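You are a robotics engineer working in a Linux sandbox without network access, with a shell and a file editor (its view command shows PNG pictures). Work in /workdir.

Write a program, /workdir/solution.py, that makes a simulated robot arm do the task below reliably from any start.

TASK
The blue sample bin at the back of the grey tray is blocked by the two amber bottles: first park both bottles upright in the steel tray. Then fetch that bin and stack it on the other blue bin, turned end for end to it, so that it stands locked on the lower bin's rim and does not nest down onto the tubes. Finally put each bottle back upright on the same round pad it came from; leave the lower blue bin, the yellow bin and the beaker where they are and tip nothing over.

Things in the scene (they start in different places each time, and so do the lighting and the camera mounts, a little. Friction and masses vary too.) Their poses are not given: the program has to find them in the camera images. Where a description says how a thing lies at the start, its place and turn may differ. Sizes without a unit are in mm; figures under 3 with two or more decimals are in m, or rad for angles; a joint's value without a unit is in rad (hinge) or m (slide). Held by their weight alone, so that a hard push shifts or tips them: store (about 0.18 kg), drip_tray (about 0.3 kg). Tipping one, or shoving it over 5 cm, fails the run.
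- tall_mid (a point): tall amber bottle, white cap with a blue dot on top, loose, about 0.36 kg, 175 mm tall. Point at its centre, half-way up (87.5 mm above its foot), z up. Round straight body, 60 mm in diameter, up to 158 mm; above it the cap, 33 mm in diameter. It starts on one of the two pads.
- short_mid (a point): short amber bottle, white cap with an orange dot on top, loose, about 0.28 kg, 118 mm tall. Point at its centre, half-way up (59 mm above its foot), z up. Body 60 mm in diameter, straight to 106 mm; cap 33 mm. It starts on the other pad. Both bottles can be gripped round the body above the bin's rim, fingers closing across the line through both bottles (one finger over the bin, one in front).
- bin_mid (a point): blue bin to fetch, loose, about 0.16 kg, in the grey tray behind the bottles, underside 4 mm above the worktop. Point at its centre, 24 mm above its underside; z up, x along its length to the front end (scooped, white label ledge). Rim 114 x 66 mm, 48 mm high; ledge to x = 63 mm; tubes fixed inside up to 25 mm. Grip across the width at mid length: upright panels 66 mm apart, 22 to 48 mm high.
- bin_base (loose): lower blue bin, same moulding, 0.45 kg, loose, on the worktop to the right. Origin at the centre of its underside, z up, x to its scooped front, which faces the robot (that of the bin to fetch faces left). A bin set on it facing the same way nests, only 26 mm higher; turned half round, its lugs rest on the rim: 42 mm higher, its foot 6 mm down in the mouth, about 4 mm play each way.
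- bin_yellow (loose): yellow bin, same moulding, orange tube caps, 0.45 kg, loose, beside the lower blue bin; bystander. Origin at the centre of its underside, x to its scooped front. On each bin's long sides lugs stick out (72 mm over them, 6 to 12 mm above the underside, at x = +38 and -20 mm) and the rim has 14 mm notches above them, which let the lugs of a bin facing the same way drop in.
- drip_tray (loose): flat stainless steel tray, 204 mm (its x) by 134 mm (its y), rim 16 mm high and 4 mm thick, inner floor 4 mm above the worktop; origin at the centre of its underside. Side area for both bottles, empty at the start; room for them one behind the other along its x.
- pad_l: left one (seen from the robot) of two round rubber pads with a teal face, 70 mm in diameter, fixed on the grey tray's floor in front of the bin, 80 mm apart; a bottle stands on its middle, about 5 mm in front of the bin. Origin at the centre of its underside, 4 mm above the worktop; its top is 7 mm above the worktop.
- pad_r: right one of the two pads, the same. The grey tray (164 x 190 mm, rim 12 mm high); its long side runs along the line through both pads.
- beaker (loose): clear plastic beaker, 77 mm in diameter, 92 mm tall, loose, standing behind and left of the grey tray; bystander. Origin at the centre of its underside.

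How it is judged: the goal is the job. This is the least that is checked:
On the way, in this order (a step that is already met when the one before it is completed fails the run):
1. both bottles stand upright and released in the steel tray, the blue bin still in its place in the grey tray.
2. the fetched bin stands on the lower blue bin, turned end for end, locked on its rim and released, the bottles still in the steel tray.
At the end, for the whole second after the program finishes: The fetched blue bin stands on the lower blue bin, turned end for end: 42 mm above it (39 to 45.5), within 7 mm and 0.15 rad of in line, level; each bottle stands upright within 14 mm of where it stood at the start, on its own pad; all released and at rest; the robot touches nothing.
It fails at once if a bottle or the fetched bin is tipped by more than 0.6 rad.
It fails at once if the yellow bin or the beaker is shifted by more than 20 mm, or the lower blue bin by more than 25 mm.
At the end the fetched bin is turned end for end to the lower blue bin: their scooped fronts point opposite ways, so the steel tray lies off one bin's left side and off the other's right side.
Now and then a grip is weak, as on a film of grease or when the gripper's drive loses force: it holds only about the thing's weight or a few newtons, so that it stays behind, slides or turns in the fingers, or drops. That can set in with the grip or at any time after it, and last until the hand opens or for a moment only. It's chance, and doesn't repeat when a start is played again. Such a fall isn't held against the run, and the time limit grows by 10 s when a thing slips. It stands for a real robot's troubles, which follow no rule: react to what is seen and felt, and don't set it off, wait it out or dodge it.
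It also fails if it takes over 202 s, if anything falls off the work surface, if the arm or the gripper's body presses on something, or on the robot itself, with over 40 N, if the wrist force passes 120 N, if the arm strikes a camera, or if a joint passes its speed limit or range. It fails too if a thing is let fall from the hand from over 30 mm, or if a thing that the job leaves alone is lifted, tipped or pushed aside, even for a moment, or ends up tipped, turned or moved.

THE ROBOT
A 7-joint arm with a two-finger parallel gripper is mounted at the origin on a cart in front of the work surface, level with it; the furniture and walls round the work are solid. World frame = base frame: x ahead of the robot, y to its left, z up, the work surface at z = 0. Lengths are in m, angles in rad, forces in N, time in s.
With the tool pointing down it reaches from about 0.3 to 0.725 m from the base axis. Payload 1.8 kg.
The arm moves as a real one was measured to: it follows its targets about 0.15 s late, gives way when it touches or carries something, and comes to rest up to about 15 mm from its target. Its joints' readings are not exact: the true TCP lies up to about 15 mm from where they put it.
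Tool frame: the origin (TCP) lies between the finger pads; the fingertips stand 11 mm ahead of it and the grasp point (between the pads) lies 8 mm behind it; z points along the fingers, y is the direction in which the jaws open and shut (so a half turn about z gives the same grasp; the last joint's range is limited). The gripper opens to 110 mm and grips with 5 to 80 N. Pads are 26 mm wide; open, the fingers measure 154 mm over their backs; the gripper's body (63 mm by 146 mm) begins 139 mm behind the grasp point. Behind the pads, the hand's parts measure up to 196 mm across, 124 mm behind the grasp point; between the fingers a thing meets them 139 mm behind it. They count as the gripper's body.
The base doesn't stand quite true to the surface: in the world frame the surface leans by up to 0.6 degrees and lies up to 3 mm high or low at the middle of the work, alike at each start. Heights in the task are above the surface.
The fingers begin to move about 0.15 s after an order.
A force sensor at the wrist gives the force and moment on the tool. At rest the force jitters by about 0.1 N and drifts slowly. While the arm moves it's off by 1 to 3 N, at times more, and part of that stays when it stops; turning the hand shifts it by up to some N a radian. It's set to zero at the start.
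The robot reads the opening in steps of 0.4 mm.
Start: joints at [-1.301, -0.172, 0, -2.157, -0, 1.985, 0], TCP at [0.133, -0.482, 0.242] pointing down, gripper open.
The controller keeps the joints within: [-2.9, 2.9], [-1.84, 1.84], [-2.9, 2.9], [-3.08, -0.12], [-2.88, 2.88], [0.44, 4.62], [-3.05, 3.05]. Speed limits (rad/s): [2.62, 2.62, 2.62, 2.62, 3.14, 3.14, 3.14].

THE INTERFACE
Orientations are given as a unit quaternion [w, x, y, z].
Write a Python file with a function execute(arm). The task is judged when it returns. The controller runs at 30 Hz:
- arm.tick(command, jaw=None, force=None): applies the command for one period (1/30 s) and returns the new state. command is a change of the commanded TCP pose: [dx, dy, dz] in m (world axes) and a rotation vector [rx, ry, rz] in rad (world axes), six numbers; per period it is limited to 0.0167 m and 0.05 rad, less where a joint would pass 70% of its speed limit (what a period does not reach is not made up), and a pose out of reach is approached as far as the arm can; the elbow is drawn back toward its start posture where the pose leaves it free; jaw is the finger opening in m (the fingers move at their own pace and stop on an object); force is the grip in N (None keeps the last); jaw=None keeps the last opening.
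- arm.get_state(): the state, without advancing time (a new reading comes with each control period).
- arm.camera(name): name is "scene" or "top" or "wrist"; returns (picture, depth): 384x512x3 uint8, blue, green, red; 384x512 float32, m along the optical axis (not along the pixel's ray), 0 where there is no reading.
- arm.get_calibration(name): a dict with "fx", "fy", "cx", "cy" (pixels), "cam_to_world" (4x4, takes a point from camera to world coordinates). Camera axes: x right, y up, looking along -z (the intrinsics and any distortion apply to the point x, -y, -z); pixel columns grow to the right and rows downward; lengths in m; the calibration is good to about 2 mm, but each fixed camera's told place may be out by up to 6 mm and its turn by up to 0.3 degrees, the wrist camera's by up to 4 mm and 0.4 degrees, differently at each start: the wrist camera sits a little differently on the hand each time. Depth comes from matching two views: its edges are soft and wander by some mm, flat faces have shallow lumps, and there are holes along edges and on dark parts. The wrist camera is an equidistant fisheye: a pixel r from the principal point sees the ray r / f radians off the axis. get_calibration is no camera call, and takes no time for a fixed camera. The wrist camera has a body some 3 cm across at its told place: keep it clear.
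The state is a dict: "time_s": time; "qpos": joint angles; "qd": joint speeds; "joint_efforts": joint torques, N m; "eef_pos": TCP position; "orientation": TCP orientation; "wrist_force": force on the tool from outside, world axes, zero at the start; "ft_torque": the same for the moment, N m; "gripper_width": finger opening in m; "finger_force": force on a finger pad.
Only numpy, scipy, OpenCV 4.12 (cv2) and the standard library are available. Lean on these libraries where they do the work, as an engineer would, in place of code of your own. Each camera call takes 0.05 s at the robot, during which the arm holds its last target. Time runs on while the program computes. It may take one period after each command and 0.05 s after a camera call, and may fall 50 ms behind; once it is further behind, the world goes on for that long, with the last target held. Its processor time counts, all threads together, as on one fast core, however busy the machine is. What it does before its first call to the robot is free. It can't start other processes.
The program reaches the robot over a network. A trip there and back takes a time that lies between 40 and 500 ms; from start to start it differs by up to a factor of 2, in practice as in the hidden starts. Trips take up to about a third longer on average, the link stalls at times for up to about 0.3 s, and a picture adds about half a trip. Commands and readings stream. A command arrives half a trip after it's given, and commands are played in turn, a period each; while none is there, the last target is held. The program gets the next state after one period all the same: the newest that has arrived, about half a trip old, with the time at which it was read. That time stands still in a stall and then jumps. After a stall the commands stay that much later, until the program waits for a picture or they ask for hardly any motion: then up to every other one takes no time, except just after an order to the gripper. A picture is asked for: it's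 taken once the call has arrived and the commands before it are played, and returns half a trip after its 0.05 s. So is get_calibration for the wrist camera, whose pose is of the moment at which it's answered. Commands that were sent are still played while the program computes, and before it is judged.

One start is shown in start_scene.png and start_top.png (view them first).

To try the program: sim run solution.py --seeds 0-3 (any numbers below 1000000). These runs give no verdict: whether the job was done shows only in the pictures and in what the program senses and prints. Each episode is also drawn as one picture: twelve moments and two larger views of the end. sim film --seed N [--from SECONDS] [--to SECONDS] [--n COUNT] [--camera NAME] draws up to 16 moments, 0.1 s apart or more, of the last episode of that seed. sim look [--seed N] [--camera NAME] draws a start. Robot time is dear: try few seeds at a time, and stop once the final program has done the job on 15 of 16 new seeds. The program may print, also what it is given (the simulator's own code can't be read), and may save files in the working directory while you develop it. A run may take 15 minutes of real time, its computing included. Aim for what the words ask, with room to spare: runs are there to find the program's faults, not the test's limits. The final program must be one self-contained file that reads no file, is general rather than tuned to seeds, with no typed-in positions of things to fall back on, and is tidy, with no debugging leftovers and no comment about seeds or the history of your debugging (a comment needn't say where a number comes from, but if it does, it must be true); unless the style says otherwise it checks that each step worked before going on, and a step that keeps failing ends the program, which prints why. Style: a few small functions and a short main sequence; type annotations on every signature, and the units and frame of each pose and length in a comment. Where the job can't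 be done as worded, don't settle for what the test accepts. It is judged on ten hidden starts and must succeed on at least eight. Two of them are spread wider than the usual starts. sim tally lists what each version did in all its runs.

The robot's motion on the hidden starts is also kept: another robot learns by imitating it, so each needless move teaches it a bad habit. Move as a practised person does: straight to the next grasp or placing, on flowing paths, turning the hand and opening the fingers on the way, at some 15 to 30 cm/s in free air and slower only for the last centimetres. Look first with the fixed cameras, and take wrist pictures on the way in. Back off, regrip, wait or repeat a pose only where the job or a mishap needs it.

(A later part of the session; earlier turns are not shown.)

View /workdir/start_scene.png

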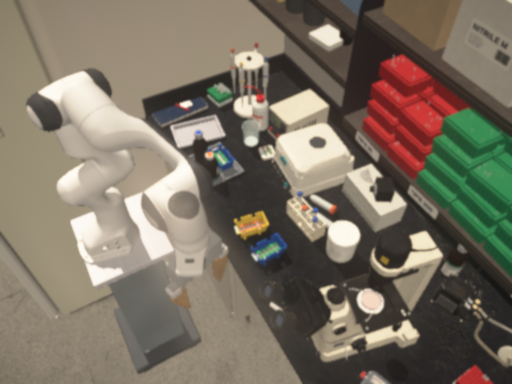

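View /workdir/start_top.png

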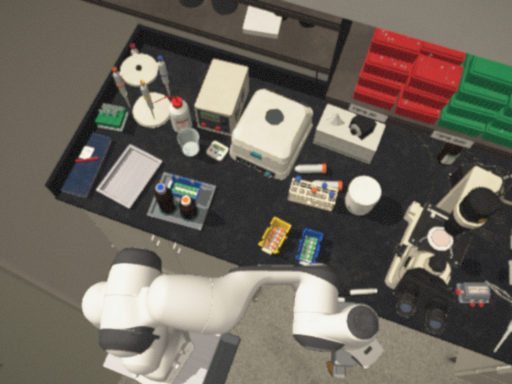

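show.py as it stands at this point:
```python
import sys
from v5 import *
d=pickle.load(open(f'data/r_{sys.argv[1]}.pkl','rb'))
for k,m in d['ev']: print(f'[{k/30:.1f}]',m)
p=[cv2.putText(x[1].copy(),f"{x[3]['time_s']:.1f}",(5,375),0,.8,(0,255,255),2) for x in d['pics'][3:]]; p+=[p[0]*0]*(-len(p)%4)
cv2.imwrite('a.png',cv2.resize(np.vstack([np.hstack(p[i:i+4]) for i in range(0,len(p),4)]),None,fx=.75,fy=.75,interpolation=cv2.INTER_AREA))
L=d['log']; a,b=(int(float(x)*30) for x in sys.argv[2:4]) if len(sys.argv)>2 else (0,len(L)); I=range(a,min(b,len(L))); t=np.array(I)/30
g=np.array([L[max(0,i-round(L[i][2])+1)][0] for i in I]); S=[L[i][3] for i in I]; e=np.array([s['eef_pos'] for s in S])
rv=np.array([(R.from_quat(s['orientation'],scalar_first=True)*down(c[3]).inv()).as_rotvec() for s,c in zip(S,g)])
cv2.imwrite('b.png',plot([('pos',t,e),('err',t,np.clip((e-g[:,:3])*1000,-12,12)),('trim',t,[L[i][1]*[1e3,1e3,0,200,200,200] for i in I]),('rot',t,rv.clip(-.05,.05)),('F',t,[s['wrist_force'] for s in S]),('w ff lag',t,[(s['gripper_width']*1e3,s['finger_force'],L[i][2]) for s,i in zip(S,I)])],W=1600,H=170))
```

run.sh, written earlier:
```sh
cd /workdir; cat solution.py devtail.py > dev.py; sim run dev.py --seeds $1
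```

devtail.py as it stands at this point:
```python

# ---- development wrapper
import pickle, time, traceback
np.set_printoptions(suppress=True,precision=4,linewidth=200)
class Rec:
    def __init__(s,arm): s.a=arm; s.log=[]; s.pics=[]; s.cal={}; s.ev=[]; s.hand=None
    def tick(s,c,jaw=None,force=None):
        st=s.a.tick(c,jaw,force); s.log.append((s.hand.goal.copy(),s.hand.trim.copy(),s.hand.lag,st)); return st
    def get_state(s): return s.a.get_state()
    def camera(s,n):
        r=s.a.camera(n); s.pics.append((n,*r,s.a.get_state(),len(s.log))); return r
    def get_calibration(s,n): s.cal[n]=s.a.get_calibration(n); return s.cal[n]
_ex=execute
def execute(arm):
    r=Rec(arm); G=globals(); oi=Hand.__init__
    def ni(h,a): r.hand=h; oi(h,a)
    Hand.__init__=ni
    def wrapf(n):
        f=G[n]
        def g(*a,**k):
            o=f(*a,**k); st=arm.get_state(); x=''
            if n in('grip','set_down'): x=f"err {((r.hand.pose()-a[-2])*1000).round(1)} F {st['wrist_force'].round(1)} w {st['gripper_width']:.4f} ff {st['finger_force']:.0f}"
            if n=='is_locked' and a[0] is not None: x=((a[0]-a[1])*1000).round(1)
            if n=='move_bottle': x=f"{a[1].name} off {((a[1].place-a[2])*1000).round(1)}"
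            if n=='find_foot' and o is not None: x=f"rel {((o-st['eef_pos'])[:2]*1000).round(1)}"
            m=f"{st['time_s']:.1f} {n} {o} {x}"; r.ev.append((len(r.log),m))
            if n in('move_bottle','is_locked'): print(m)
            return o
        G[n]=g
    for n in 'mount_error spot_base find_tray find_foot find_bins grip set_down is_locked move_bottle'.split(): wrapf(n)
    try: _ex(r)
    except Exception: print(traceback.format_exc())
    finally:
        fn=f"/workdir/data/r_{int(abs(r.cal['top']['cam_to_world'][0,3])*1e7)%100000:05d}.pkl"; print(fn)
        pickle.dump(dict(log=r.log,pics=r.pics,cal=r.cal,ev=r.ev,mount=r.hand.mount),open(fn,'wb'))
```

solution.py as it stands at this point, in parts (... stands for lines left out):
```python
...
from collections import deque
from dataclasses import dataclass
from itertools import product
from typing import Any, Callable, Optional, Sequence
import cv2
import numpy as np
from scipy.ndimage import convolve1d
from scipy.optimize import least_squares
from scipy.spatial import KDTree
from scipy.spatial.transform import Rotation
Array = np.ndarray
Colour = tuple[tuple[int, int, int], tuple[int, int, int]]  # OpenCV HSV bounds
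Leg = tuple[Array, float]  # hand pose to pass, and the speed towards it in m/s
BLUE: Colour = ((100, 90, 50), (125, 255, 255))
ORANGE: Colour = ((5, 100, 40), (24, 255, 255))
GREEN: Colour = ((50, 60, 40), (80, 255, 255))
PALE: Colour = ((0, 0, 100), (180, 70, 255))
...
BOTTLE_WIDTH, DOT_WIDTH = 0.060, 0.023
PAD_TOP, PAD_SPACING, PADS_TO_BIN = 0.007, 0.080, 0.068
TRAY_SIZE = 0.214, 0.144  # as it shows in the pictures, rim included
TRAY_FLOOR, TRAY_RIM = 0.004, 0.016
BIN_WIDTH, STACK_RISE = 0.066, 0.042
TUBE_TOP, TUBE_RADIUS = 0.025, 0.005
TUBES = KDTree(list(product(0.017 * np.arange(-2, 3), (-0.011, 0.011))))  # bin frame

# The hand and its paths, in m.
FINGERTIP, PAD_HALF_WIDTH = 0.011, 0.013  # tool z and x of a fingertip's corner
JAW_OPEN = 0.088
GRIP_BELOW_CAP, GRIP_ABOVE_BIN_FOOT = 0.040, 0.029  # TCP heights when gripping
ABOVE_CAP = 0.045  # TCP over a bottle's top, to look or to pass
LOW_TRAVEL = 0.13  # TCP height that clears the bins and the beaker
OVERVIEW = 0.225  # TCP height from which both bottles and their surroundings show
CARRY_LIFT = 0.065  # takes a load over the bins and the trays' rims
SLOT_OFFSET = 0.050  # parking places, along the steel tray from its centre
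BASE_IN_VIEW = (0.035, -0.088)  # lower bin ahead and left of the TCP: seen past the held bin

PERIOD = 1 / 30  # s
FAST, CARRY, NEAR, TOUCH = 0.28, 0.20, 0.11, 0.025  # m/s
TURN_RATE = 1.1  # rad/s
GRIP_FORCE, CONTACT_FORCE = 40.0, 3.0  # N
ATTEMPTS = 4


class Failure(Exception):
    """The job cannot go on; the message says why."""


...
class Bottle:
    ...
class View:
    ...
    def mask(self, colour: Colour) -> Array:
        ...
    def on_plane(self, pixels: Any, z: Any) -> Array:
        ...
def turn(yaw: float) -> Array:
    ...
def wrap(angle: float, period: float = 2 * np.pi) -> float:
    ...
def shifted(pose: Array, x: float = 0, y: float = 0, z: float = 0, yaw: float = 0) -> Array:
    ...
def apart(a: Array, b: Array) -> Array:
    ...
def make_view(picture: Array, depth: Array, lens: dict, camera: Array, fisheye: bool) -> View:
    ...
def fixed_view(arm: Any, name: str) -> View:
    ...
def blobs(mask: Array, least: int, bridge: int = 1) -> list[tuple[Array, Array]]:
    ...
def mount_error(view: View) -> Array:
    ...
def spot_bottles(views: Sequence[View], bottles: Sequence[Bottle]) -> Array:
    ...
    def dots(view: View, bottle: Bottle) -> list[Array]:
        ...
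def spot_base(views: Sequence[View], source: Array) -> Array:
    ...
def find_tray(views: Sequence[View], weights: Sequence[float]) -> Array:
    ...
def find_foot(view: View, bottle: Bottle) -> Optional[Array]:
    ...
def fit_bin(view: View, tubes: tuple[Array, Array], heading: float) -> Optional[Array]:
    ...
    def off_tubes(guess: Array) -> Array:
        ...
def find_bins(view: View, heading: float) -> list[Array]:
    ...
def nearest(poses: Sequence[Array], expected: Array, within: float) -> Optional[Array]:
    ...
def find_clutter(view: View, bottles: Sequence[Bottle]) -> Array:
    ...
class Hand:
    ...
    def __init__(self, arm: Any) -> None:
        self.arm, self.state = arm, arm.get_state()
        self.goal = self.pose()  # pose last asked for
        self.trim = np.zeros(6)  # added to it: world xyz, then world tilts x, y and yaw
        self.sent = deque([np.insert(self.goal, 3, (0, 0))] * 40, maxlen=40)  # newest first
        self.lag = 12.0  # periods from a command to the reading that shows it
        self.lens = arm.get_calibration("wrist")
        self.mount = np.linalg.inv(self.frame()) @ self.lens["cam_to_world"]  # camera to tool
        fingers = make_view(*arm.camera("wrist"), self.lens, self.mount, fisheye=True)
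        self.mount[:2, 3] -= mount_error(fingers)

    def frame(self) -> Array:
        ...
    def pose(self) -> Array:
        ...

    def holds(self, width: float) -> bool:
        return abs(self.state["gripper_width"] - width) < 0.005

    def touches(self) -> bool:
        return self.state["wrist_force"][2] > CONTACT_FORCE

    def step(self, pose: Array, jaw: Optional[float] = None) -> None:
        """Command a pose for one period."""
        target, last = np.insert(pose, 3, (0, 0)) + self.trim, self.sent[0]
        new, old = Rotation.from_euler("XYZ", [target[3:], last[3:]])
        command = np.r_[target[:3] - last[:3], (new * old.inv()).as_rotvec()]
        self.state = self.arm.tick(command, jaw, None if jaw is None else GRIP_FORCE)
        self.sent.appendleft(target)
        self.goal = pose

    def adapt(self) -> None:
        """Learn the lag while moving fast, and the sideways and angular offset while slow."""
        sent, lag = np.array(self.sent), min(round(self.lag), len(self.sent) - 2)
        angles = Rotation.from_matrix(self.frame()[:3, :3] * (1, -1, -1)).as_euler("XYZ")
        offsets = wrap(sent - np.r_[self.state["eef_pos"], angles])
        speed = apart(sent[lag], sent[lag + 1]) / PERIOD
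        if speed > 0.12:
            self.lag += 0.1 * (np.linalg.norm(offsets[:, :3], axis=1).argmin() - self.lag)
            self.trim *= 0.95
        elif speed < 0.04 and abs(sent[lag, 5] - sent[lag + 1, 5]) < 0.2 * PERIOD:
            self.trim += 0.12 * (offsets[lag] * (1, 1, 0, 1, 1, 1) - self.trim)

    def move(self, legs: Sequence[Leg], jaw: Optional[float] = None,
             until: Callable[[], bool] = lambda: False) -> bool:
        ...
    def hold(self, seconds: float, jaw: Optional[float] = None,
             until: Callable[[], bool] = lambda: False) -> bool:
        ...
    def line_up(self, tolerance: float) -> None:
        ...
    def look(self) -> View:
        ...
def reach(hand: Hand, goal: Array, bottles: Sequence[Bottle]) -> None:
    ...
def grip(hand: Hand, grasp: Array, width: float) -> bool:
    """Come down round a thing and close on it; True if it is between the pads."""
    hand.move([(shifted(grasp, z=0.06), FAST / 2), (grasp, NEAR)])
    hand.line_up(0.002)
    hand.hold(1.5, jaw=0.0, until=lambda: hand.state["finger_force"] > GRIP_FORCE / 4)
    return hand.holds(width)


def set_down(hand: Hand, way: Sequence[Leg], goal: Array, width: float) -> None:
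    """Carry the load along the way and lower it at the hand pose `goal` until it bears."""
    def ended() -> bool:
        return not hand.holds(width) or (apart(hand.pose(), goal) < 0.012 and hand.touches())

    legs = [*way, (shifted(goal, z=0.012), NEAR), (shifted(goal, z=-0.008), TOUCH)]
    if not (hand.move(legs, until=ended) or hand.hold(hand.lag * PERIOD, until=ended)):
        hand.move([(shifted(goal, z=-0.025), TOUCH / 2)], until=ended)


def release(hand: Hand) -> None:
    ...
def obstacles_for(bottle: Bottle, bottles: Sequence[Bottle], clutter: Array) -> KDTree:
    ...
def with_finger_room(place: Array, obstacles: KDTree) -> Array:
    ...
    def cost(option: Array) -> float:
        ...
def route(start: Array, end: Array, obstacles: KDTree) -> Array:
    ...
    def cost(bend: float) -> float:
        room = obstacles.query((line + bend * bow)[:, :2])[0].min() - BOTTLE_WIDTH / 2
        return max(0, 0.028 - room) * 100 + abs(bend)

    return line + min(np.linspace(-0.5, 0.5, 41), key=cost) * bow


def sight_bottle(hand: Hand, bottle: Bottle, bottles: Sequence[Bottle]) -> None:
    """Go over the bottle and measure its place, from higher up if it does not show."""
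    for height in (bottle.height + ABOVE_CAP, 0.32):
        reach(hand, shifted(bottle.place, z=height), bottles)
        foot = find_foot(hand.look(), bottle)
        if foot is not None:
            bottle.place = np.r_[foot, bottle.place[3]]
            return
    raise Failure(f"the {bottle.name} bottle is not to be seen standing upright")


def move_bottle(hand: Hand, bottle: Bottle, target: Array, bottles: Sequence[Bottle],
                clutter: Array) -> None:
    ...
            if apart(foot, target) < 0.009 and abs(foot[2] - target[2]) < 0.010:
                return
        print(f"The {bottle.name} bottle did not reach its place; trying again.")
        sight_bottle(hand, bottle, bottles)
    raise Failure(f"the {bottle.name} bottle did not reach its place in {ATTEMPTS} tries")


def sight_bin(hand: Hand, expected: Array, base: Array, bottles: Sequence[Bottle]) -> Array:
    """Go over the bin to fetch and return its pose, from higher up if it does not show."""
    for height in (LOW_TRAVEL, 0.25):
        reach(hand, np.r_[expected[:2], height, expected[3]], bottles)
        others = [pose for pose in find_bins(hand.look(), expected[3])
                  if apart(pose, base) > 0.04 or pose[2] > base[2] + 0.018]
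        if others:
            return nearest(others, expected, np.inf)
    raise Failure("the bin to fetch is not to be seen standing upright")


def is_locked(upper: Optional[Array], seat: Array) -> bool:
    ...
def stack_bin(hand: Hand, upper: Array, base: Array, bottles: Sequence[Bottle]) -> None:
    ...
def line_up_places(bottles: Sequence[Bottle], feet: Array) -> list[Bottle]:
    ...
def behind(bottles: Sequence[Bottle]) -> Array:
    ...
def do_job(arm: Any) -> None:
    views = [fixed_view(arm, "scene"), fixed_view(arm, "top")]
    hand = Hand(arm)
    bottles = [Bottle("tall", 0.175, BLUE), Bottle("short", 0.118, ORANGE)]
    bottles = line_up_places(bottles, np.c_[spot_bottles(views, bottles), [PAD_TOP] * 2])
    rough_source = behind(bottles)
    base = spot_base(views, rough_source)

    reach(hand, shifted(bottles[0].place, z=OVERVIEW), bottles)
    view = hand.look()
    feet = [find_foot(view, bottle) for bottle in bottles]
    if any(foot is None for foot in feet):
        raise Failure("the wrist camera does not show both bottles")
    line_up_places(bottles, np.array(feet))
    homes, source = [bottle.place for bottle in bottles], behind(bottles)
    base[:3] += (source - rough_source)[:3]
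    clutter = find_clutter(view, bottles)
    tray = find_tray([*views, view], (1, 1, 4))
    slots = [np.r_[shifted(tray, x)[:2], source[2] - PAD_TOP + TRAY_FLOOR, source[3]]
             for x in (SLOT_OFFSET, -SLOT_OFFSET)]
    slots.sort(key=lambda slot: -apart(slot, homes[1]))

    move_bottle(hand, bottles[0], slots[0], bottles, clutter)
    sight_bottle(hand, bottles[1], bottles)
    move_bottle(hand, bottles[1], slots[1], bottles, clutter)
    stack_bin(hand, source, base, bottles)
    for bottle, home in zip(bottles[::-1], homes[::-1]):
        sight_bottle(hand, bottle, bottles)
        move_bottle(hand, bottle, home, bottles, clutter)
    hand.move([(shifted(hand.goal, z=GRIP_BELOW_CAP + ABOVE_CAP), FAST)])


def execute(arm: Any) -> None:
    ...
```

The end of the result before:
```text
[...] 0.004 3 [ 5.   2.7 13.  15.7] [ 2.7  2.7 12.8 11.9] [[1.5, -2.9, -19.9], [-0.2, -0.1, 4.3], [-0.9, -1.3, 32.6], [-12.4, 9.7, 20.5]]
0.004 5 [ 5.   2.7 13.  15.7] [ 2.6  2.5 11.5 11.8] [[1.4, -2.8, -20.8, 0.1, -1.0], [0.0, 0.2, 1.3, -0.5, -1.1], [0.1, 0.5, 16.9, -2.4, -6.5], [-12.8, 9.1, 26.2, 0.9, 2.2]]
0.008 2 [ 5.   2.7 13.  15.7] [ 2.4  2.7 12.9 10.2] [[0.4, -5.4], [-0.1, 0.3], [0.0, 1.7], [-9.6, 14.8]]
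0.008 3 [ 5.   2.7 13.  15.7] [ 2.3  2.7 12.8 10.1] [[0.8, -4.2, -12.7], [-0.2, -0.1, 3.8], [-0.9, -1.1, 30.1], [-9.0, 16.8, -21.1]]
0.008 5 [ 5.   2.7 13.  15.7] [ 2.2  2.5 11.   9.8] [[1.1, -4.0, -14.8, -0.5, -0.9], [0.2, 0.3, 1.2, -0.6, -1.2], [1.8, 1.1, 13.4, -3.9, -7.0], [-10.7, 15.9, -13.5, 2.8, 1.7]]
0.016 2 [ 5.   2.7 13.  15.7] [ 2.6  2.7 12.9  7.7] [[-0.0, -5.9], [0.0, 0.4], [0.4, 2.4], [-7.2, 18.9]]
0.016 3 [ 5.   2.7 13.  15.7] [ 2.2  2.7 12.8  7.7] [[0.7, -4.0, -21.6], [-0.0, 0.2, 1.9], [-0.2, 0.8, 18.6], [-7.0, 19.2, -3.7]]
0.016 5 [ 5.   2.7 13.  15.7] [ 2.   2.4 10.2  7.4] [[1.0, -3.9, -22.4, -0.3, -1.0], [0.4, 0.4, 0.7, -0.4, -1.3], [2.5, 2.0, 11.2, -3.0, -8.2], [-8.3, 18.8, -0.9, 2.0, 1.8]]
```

```bash
cd /workdir; python3 - <<'E'
s=open('solution.py').read()
def rep(a,b):
    global s
    assert s.count(a)==1,a
    s=s.replace(a,b)
def between(a,b,new):
    global s
    i=s.index(a); j=s.index(b,i); s=s[:i]+new+s[j:]
rep("ABOVE_CAP = 0.045  # TCP over a bottle's top, to look or to pass","ABOVE_CAP = 0.040  # TCP over a bottle's top, to pass it")
rep("""        self.lag = 12.0""","""        self.target = self.sent[0]  # the same with the sway countered, as the arm has it
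        self.rising = 0.0  # from -1 on the way down to 1 on the way up
        self.lag = 12.0""")
between("    def step(","    def adapt(",'''    def step(self, pose: Array, jaw: Optional[float] = None) -> None:
        """Command a pose for one period, countering the hand's sway: outward as it rises."""
        self.rising *= np.exp(-apart(pose, self.goal) / 0.03)
        self.rising = np.clip(self.rising + (pose[2] - self.goal[2]) / 0.012, -1, 1)
        x, y = self.rising * pose[:2] / np.hypot(*pose[:2])
        self.goal = pose
        self.sent.appendleft(np.insert(pose, 3, (0, 0)) + self.trim)
        target = self.sent[0] - (SWAY * x, SWAY * y, 0, SWAY_TILT * y, -SWAY_TILT * x, 0)
        new, old = Rotation.from_euler("XYZ", [target[3:], self.target[3:]])
        command = np.r_[(target - self.target)[:3], (new * old.inv()).as_rotvec()]
        self.state = self.arm.tick(command, jaw, None if jaw is None else GRIP_FORCE)
        self.target = target

''')
rep("TURN_RATE = 1.1  # rad/s\n","TURN_RATE = 1.1  # rad/s\nSWAY, SWAY_TILT = 0.0058, 0.02  # m, rad: the hand's radial offset in vertical moves\n")
between("def sight_bottle(","def sight_bin(",'''def sight_bottle(hand: Hand, bottle: Bottle) -> bool:
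    """Take a wrist picture and note the bottle's place; False if it does not show upright."""
    foot = find_foot(hand.look(), bottle)
    if foot is not None:
        bottle.place = np.r_[foot, bottle.place[3]]
    return foot is not None


def search_bottle(hand: Hand, bottle: Bottle) -> None:
    """Rise over the place where the bottle went missing, and look for it."""
    hand.move([(np.r_[hand.goal[:2], SEARCH, hand.goal[3]], FAST)])
    if not sight_bottle(hand, bottle):
        raise Failure(f"the {bottle.name} bottle is not to be seen standing upright")


def approach_bottle(hand: Hand, bottle: Bottle, bottles: Sequence[Bottle],
                    obstacles: KDTree) -> None:
    """Unless the hand is just above the bottle, bring it to the cap and measure from there."""
    for _ in range(ATTEMPTS):
        bottle.place = with_finger_room(bottle.place, obstacles)
        at_cap = shifted(bottle.place, z=bottle.height + 0.01)
        if np.all(abs(hand.goal - at_cap) < (0.025, 0.025, 0.04, 0.2)):
            return
        reach(hand, at_cap, bottles)
        if sight_bottle(hand, bottle):
            return
        search_bottle(hand, bottle)
    raise Failure(f"the {bottle.name} bottle does not show from close by")


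def move_bottle(hand: Hand, bottle: Bottle, target: Array, bottles: Sequence[Bottle],
                clutter: Array, veer: float = 0.0) -> Array:
    """Stand the bottle at the place `target`, and return the place it came from.

    While it is lifted, the bottle moves `veer` m to the hand's left.
    """
    obstacles = obstacles_for(bottle, bottles, clutter)
    grip_height = bottle.height - GRIP_BELOW_CAP
    goal = shifted(with_finger_room(target, obstacles), z=grip_height)
    approach_bottle(hand, bottle, bottles, obstacles)
    origin = bottle.place
    for _ in range(ATTEMPTS):
        grasp = shifted(bottle.place, z=grip_height)
        if grip(hand, grasp, BOTTLE_WIDTH):
            way = route(shifted(grasp, 0, veer, CARRY_LIFT), shifted(goal, z=CARRY_LIFT), obstacles)
            set_down(hand, [(way[0], NEAR), *((p, CARRY) for p in way[1:])], goal, BOTTLE_WIDTH)
        release(hand)
        bottle.place = np.r_[hand.goal[:2], target[2], hand.goal[3]]
        if not sight_bottle(hand, bottle):
            search_bottle(hand, bottle)
        if apart(bottle.place, target) < 0.009 and abs(bottle.place[2] - target[2]) < 0.010:
            return origin
        print(f"The {bottle.name} bottle did not reach its place; trying again.")
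        approach_bottle(hand, bottle, bottles, obstacles)
    raise Failure(f"the {bottle.name} bottle did not reach its place in {ATTEMPTS} tries")


''')
rep("CARRY_LIFT = 0.065","SEARCH = 0.32  # TCP height from which to look for a thing that was lost\nCARRY_LIFT = 0.065")
rep("""    hand.move([(shifted(grasp, z=0.06), FAST / 2), (grasp, NEAR)])
""","""    hand.move([(shifted(grasp, z=0.7 * (hand.goal[2] - grasp[2])), NEAR), (grasp, NEAR)])
""")
rep("z=-0.008), TOUCH","z=-0.006), TOUCH")
rep("homes, source = [bottle.place for bottle in bottles], behind(bottles)","source = behind(bottles)")
between("    slots.sort(","    hand.move([(shifted(hand.goal, z=GRIP",'''    slots.sort(key=lambda slot: -apart(slot, bottles[1].place))

    homes = [move_bottle(hand, bottle, slot, bottles, clutter, veer=0.010)  # away from the bin
             for bottle, slot in zip(bottles, slots)]
    stack_bin(hand, source, base, bottles)
    for bottle, home in zip(bottles[::-1], homes[::-1]):
        move_bottle(hand, bottle, home, bottles, clutter)
''')
open('solution.py','w').write(s)
E
sed -i 's/{n} {o} {x}/{n} {o if n!="move_bottle" else ""} {x}/; s/n!="move_bottle" else ""/n!='"'move_bottle'"' else '"''"'/' devtail.py
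bash run.sh 2-7
```

```text
seed 2: ran (66.13 s, 0.3 s of it while the program computed)
  peaks (forces smoothed over 0.04 s; joint_speed as a share of its limit): {'wrist_N': 10.45, 'joint_speed': 0.32}
  printed:
    13.3 move_bottle  short off [1.8 3.7 3.5 0. ]
    The tall bottle did not reach its place; trying again.
    30.5 move_bottle  tall off [  -1.8    0.7    2.8 -259.1]
    43.5 is_locked True [ -0.4  -0.8  -1.3 -11.1]
    53.6 move_bottle  tall off [-0.5  0.7 -0.5  0. ]
    63.8 move_bottle  short off [ 2.2  1.5 -1.6  0. ]
    Done: the bin is stacked and both bottles are back on their pads.
    /workdir/data/r_65589.pkl
seed 3: ran (71.88 s, 0.35 s of it while the program computed)
  peaks (forces smoothed over 0.04 s; joint_speed as a share of its limit): {'wrist_N': 10.42, 'joint_speed': 0.24}
  printed:
    15.3 move_bottle  short off [2.3 3.9 1.1 0. ]
    The tall bottle did not reach its place; trying again.
    33.5 move_bottle  tall off [ -1.2   6.    1.9 487.7]
    48.1 is_locked True [-2.3  1.   0.1 17.2]
    59.5 move_bottle  tall off [-7.1  4.8 -0.5  0. ]
    69.3 move_bottle  short off [ 0.3  0.2 -3.   0. ]
    Done: the bin is stacked and both bottles are back on their pads.
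    /workdir/data/r_12999.pkl
seed 4: ran (58.98 s, 0.31 s of it while the program computed)
  peaks (forces smoothed over 0.04 s; joint_speed as a share of its limit): {'wrist_N': 11.5, 'joint_speed': 0.33}
  printed:
    13.5 move_bottle  short off [2.2 4.8 1.4 0. ]
    23.5 move_bottle  tall off [   0.6    6.5    3.  -653.2]
    35.7 is_locked True [ 0.8  1.8 -0.5 -1.2]
    46.5 move_bottle  tall off [-1.8  0.3 -0.2  0. ]
    56.6 move_bottle  short off [ 0.5 -1.4 -2.7  0. ]
    Done: the bin is stacked and both bottles are back on their pads.
    /workdir/data/r_05855.pkl
seed 5: ran (67.89 s, 0.31 s of it while the program computed)
  peaks (forces smoothed over 0.04 s; joint_speed as a share of its limit): {'wrist_N': 11.22, 'joint_speed': 0.33}
  printed:
    The tall bottle did not reach its place; trying again.
    19.9 move_bottle  tall off [-1.2  1.2  5.2  0. ]
    30.4 move_bottle  short off [   3.2    5.     3.1 -534.5]
    43.5 is_locked True [-1.3  0.8  0.1 -4.3]
    54.8 move_bottle  short off [-0.4  1.1 -0.7  0. ]
    65.4 move_bottle  tall off [-7.5  3.1 -0.4  0. ]
    Done: the bin is stacked and both bottles are back on their pads.
    /workdir/data/r_62177.pkl
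seed 6: ran (58.83 s, 0.27 s of it while the program computed)
  peaks (forces smoothed over 0.04 s; joint_speed as a share of its limit): {'wrist_N': 11.09, 'joint_speed': 0.27}
  printed:
    12.5 move_bottle  tall off [-5.5  7.1  2.5  0. ]
    22.7 move_bottle  short off [ -1.4   5.5   3.2 327.1]
    36.3 is_locked True [-1.8  0.7 -0.4 -7.8]
    46.9 move_bottle  short off [-1.4  3.7 -0.1  0. ]
    56.4 move_bottle  tall off [-3.6 -3.9 -0.4  0. ]
    Done: the bin is stacked and both bottles are back on their pads.
    /workdir/data/r_84391.pkl
seed 7: ran (59.68 s, 0.25 s of it while the program computed)
  peaks (forces smoothed over 0.04 s; joint_speed as a share of its limit): {'wrist_N': 11.28, 'joint_speed': 0.42}
  printed:
    14.6 move_bottle  short off [-1.4  4.5  2.9  0. ]
    24.0 move_bottle  tall off [   1.1    5.8    2.2 -653.2]
    36.6 is_locked True [ 2.9  0.6 -0.2 11.8]
    47.5 move_bottle  tall off [-3.5  2.5  0.6  0. ]
    57.2 move_bottle  short off [-0.6 -1.1 -1.6  0. ]
    Done: the bin is stacked and both bottles are back on their pads.
    /workdir/data/r_14559.pkl
seed 2 drawn, picture: /workdir/pics/film_19_2.png
seed 3 drawn, picture: /workdir/pics/film_19_3.png
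seed 4 drawn, picture: /workdir/pics/film_19_4.png
seed 5 drawn, picture: /workdir/pics/film_19_5.png
seed 6 drawn, picture: /workdir/pics/film_19_6.png
seed 7 drawn, picture: /workdir/pics/film_19_7.png
6 run
```

```bash
cd /workdir; python3 show.py 65589 | head -22; python3 show.py 12999; python3 show.py 62177 0 26
```

View /workdir/a.png

View /workdir/b.png

```text
[0.0] 1.5 mount_error [-0.0022  0.0018] 
[0.0] 1.5 spot_base [ 0.3929 -0.1903  0.      2.7503] 
[2.8] 4.7 find_foot [ 0.4778 -0.0096  0.0135] rel [  5.1 -30.3]
[2.8] 4.7 find_foot [ 0.4319 -0.0751  0.0141] rel [-40.8 -95.7]
[2.8] 5.1 find_tray [ 0.5345  0.2555  0.     -0.2094] 
[3.8] 6.6 find_foot [ 0.4795 -0.0046  0.0145] rel [-3.6  4.1]
[5.8] 8.6 grip True err [ 0.3 -0.  -0.7  0.7] F [-0.3  0.6 -0.5] w 0.0573 ff 40
[9.3] 12.1 set_down None err [-1.3  2.7  4.5  8.7] F [-1.2  0.9  3.7] w 0.0573 ff 40
[10.0] 13.3 find_foot [0.5852 0.2488 0.0143] rel [-0.7  6.5]
[10.0] 13.3 move_bottle  short off [1.8 3.7 3.5 0. ]
[12.5] 16.4 find_foot [ 0.4345 -0.0732  0.0125] rel [ 2.2 -0.7]
[14.1] 18.0 grip True err [ 0.  -2.9 -0.4  3.9] F [ 2.2 -1.4 -3.4] w 0.0573 ff 41
[18.1] 22.0 set_down None err [0.9 3.1 2.7 6.6] F [-1.4  0.   4.3] w 0.0573 ff 40
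[18.8] 23.3 find_foot [0.4854 0.2757 0.0137] rel [-2.  11.5]
[19.9] 24.8 find_foot [0.4868 0.2736 0.0137] rel [1.8 3.5]
[21.9] 26.8 grip True err [ 1.1  1.3 -1.  -0.5] F [ 0.7 -1.4 -1.5] w 0.0573 ff 40
[24.3] 29.3 set_down None err [  1.1   0.6   1.8 -15.6] F [-1.9 -0.8  3.2] w 0.0573 ff 40
[24.9] 30.5 find_foot [0.4838 0.2666 0.0136] rel [-2.2  0.6]
[24.9] 30.5 move_bottle  tall off [  -1.8    0.7    2.8 -259.1]
[27.2] 33.4 find_bins [array([ 0.518 , -0.0745,  0.0091,  1.0101]), array([ 0.3994, -0.2053,  0.0051, -0.4186])] 
[29.6] 35.9 grip True err [ 1.7  0.1 -0.8 -2.4] F [-0.2  0.9  0.6] w 0.0640 ff 40
[32.2] 39.1 find_bins [array([ 0.3906, -0.1197,  0.0782, -0.3568]), array([ 0.3973, -0.2104,  0.0041, -0.4298])] 
[0.0] 2.2 mount_error [0.0002 0.001 ] 
[0.0] 2.2 spot_base [ 0.5129 -0.3715  0.      2.7811] 
[3.2] 6.1 find_foot [0.4665 0.1266 0.0179] rel [ 9.3 -6.4]
[3.2] 6.1 find_foot [0.4618 0.047  0.0189] rel [  4.7 -86.1]
[3.2] 6.4 find_tray [ 0.4715  0.3125  0.     -0.2618] 
[4.1] 8.1 find_foot [0.4669 0.1331 0.0199] rel [-3.4  3.2]
[6.5] 10.3 grip True err [ 0.5 -0.  -0.9  2.6] F [-3.2 -1.2  1. ] w 0.0573 ff 42
[9.9] 13.9 set_down None err [1.1 2.2 2.9 4.8] F [-1.8 -1.   3.5] w 0.0573 ff 40
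[10.6] 15.3 find_foot [0.4255 0.3294 0.0165] rel [1.1 4.6]
[10.6] 15.3 move_bottle  short off [2.3 3.9 1.1 0. ]
[12.8] 18.3 find_foot [0.4625 0.0487 0.0168] rel [ 1.4 -0.1]
[14.5] 20.1 grip True err [ 1.  -3.1 -0.4  2. ] F [-1.7  0.1  0.4] w 0.0573 ff 40
[18.4] 23.9 set_down None err [-1.4  3.2  2.2 -8.4] F [-1.8  0.4  3.8] w 0.0573 ff 40
[19.0] 25.3 find_foot [0.5147 0.3106 0.0175] rel [-7.  12.5]
[20.2] 27.3 find_foot [0.515  0.3091 0.0182] rel [-0.2  0.6]
[22.4] 29.4 grip True err [ 2.1 -0.8 -1.3  2.6] F [ 0.2 -0.2  0.4] w 0.0573 ff 40
[25.1] 32.1 set_down None err [ 0.2  1.8  1.4 17.8] F [-1.7 -1.4  4.2] w 0.0573 ff 40
[25.7] 33.5 find_foot [0.5186 0.3055 0.0172] rel [-0.6  4.6]
[25.7] 33.5 move_bottle  tall off [ -1.2   6.    1.9 487.7]
[27.5] 36.0 find_bins [array([0.5364, 0.0932, 0.0137, 1.4941])] 
[29.9] 38.3 grip True err [ 1.1  0.2 -2.  -5.2] F [-0.3  0.1 -0.8] w 0.0640 ff 41
[33.1] 42.4 find_bins [array([ 0.5178, -0.2845,  0.0829, -0.3262]), array([ 0.5166, -0.3728,  0.0071, -0.4317])] 
[37.5] 46.8 set_down None err [-2.8  1.4  0.5 13.5] F [-0.1 -0.2  3.1] w 0.0640 ff 40
[38.2] 48.1 find_bins [array([ 0.5143, -0.3718,  0.0493, -0.4145])] 
[38.2] 48.1 is_locked True [-2.3  1.   0.1 17.2]
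[41.5] 52.2 find_foot [0.5216 0.306  0.0201] rel [ 3.8 -3.4]
[43.6] 54.3 grip True err [ 3.4  0.9 -2.5  2. ] F [-0.6 -0.6  0.9] w 0.0573 ff 40
[47.4] 58.1 set_down None err [-2.2  3.1  0.1 13.5] F [-3.1 -0.9  3.4] w 0.0573 ff 40
[48.0] 59.5 find_foot [0.4555 0.0535 0.0163] rel [-8.9  4.9]
[48.0] 59.5 move_bottle  tall off [-7.1  4.8 -0.5  0. ]
[50.2] 62.5 find_foot [0.4264 0.3283 0.0171] rel [ 1.8 -3.7]
[52.0] 64.3 grip True err [-0.   0.  -1.5  0.3] F [-1.  -0.4  1.4] w 0.0577 ff 40
[55.5] 67.9 set_down None err [ 0.6 -0.9 -3.4  0.7] F [-2.8 -2.9  9.9] w 0.0577 ff 40
[56.2] 69.3 find_foot [0.4672 0.1332 0.0169] rel [-1.  -0.8]
[56.2] 69.3 move_bottle  short off [ 0.3  0.2 -3.   0. ]
[0.0] 1.7 mount_error [0.0038 0.0018] 
[0.0] 1.7 spot_base [ 0.4248 -0.2682  0.      3.3466] 
[3.3] 5.6 find_foot [0.4246 0.0443 0.0115] rel [  8.7 -10.1]
[3.3] 5.6 find_foot [ 0.4297 -0.0351  0.0122] rel [ 13.7 -89.5]
[3.3] 5.9 find_tray [0.5285 0.3095 0.     0.2094] 
[5.5] 8.1 grip True err [ 2.3  0.1  0.2 14. ] F [-1.5 -1.2  2.8] w 0.0573 ff 40
[9.1] 11.8 set_down None err [-1.9  3.1  5.8 14. ] F [-3.3 -3.  11.9] w 0.0573 ff 40
[9.8] 13.0 find_foot [0.5733 0.329  0.0137] rel [-6.8 11.9]
[10.8] 14.6 find_foot [0.5744 0.3274 0.0137] rel [3.2 4. ]
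[12.9] 16.6 grip True err [  1.6   1.2  -0.1 -11.6] F [ 0.  -1.2 -0.1] w 0.0573 ff 40
[14.9] 18.6 set_down None err [ 0.2 -0.8  4.9 -3.4] F [-5.  -3.6 17.2] w 0.0573 ff 40
[15.5] 19.9 find_foot [0.5762 0.3211 0.014 ] rel [-1.5  0.5]
[15.5] 19.9 move_bottle  tall off [-1.2  1.2  5.2  0. ]
[18.1] 23.0 find_foot [ 0.432  -0.0313  0.011 ] rel [2.8 3.2]
[20.2] 25.1 grip True err [ 0.8 -0.2 -0.6  0.7] F [-0.8 -1.3  1.8] w 0.0573 ff 40
[24.3] 29.2 set_down None err [1.  2.5 3.4 3.8] F [-1.7 -1.5  3.7] w 0.0573 ff 40
[25.0] 30.4 find_foot [0.4828 0.3041 0.0119] rel [1.2 7. ]
[25.0] 30.4 move_bottle  short off [   3.2    5.     3.1 -534.5]
[27.2] 33.2 find_bins [array([0.5021, 0.0202, 0.0069, 1.6229])] 
[29.5] 35.5 grip True err [ 2.  -0.3 -1.6 -4.2] F [ 0.4 -1.1 -1.4] w 0.0640 ff 40
[32.1] 38.8 find_bins [array([ 0.3756, -0.1958,  0.0771,  0.2414]), array([ 0.4262, -0.2745,  0.001 ,  0.1742])] 
[35.5] 42.2 set_down None err [-2.3  1.4  0.1  0.2] F [-2.4 -0.7  4.1] w 0.0640 ff 40
[36.1] 43.5 find_bins [array([ 0.4248, -0.2737,  0.0431,  0.17  ])] 
[36.1] 43.5 is_locked True [-1.3  0.8  0.1 -4.3]
[39.4] 47.4 find_foot [0.4841 0.3031 0.0148] rel [ 0.1 -6.7]
[41.4] 49.4 grip True err [ 1.4 -1.3 -1.8  0.1] F [-0.8 -0.8 -0.6] w 0.0573 ff 40
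[45.4] 53.4 set_down None err [ 0.3 -1.1  0.4  2.2] F [-4.1  1.1 10.8] w 0.0573 ff 40
[46.1] 54.8 find_foot [ 0.4317 -0.0302  0.0103] rel [-0.7  2.6]
[46.1] 54.8 move_bottle  short off [-0.4  1.1 -0.7  0. ]
[48.6] 57.9 find_foot [0.5798 0.3207 0.0172] rel [-0.2 -7.5]
[51.0] 60.3 grip True err [ 3.5  0.3 -1.9  0. ] F [ 0.4 -0.6 -1.6] w 0.0577 ff 40
[54.9] 64.2 set_down None err [-0.9  1.8  1.  -5.2] F [-2.4 -0.7  3.9] w 0.0577 ff 40
[55.5] 65.4 find_foot [0.4171 0.0475 0.0111] rel [-8.9  5.9]
[55.5] 65.4 move_bottle  tall off [-7.5  3.1 -0.4  0. ]
```

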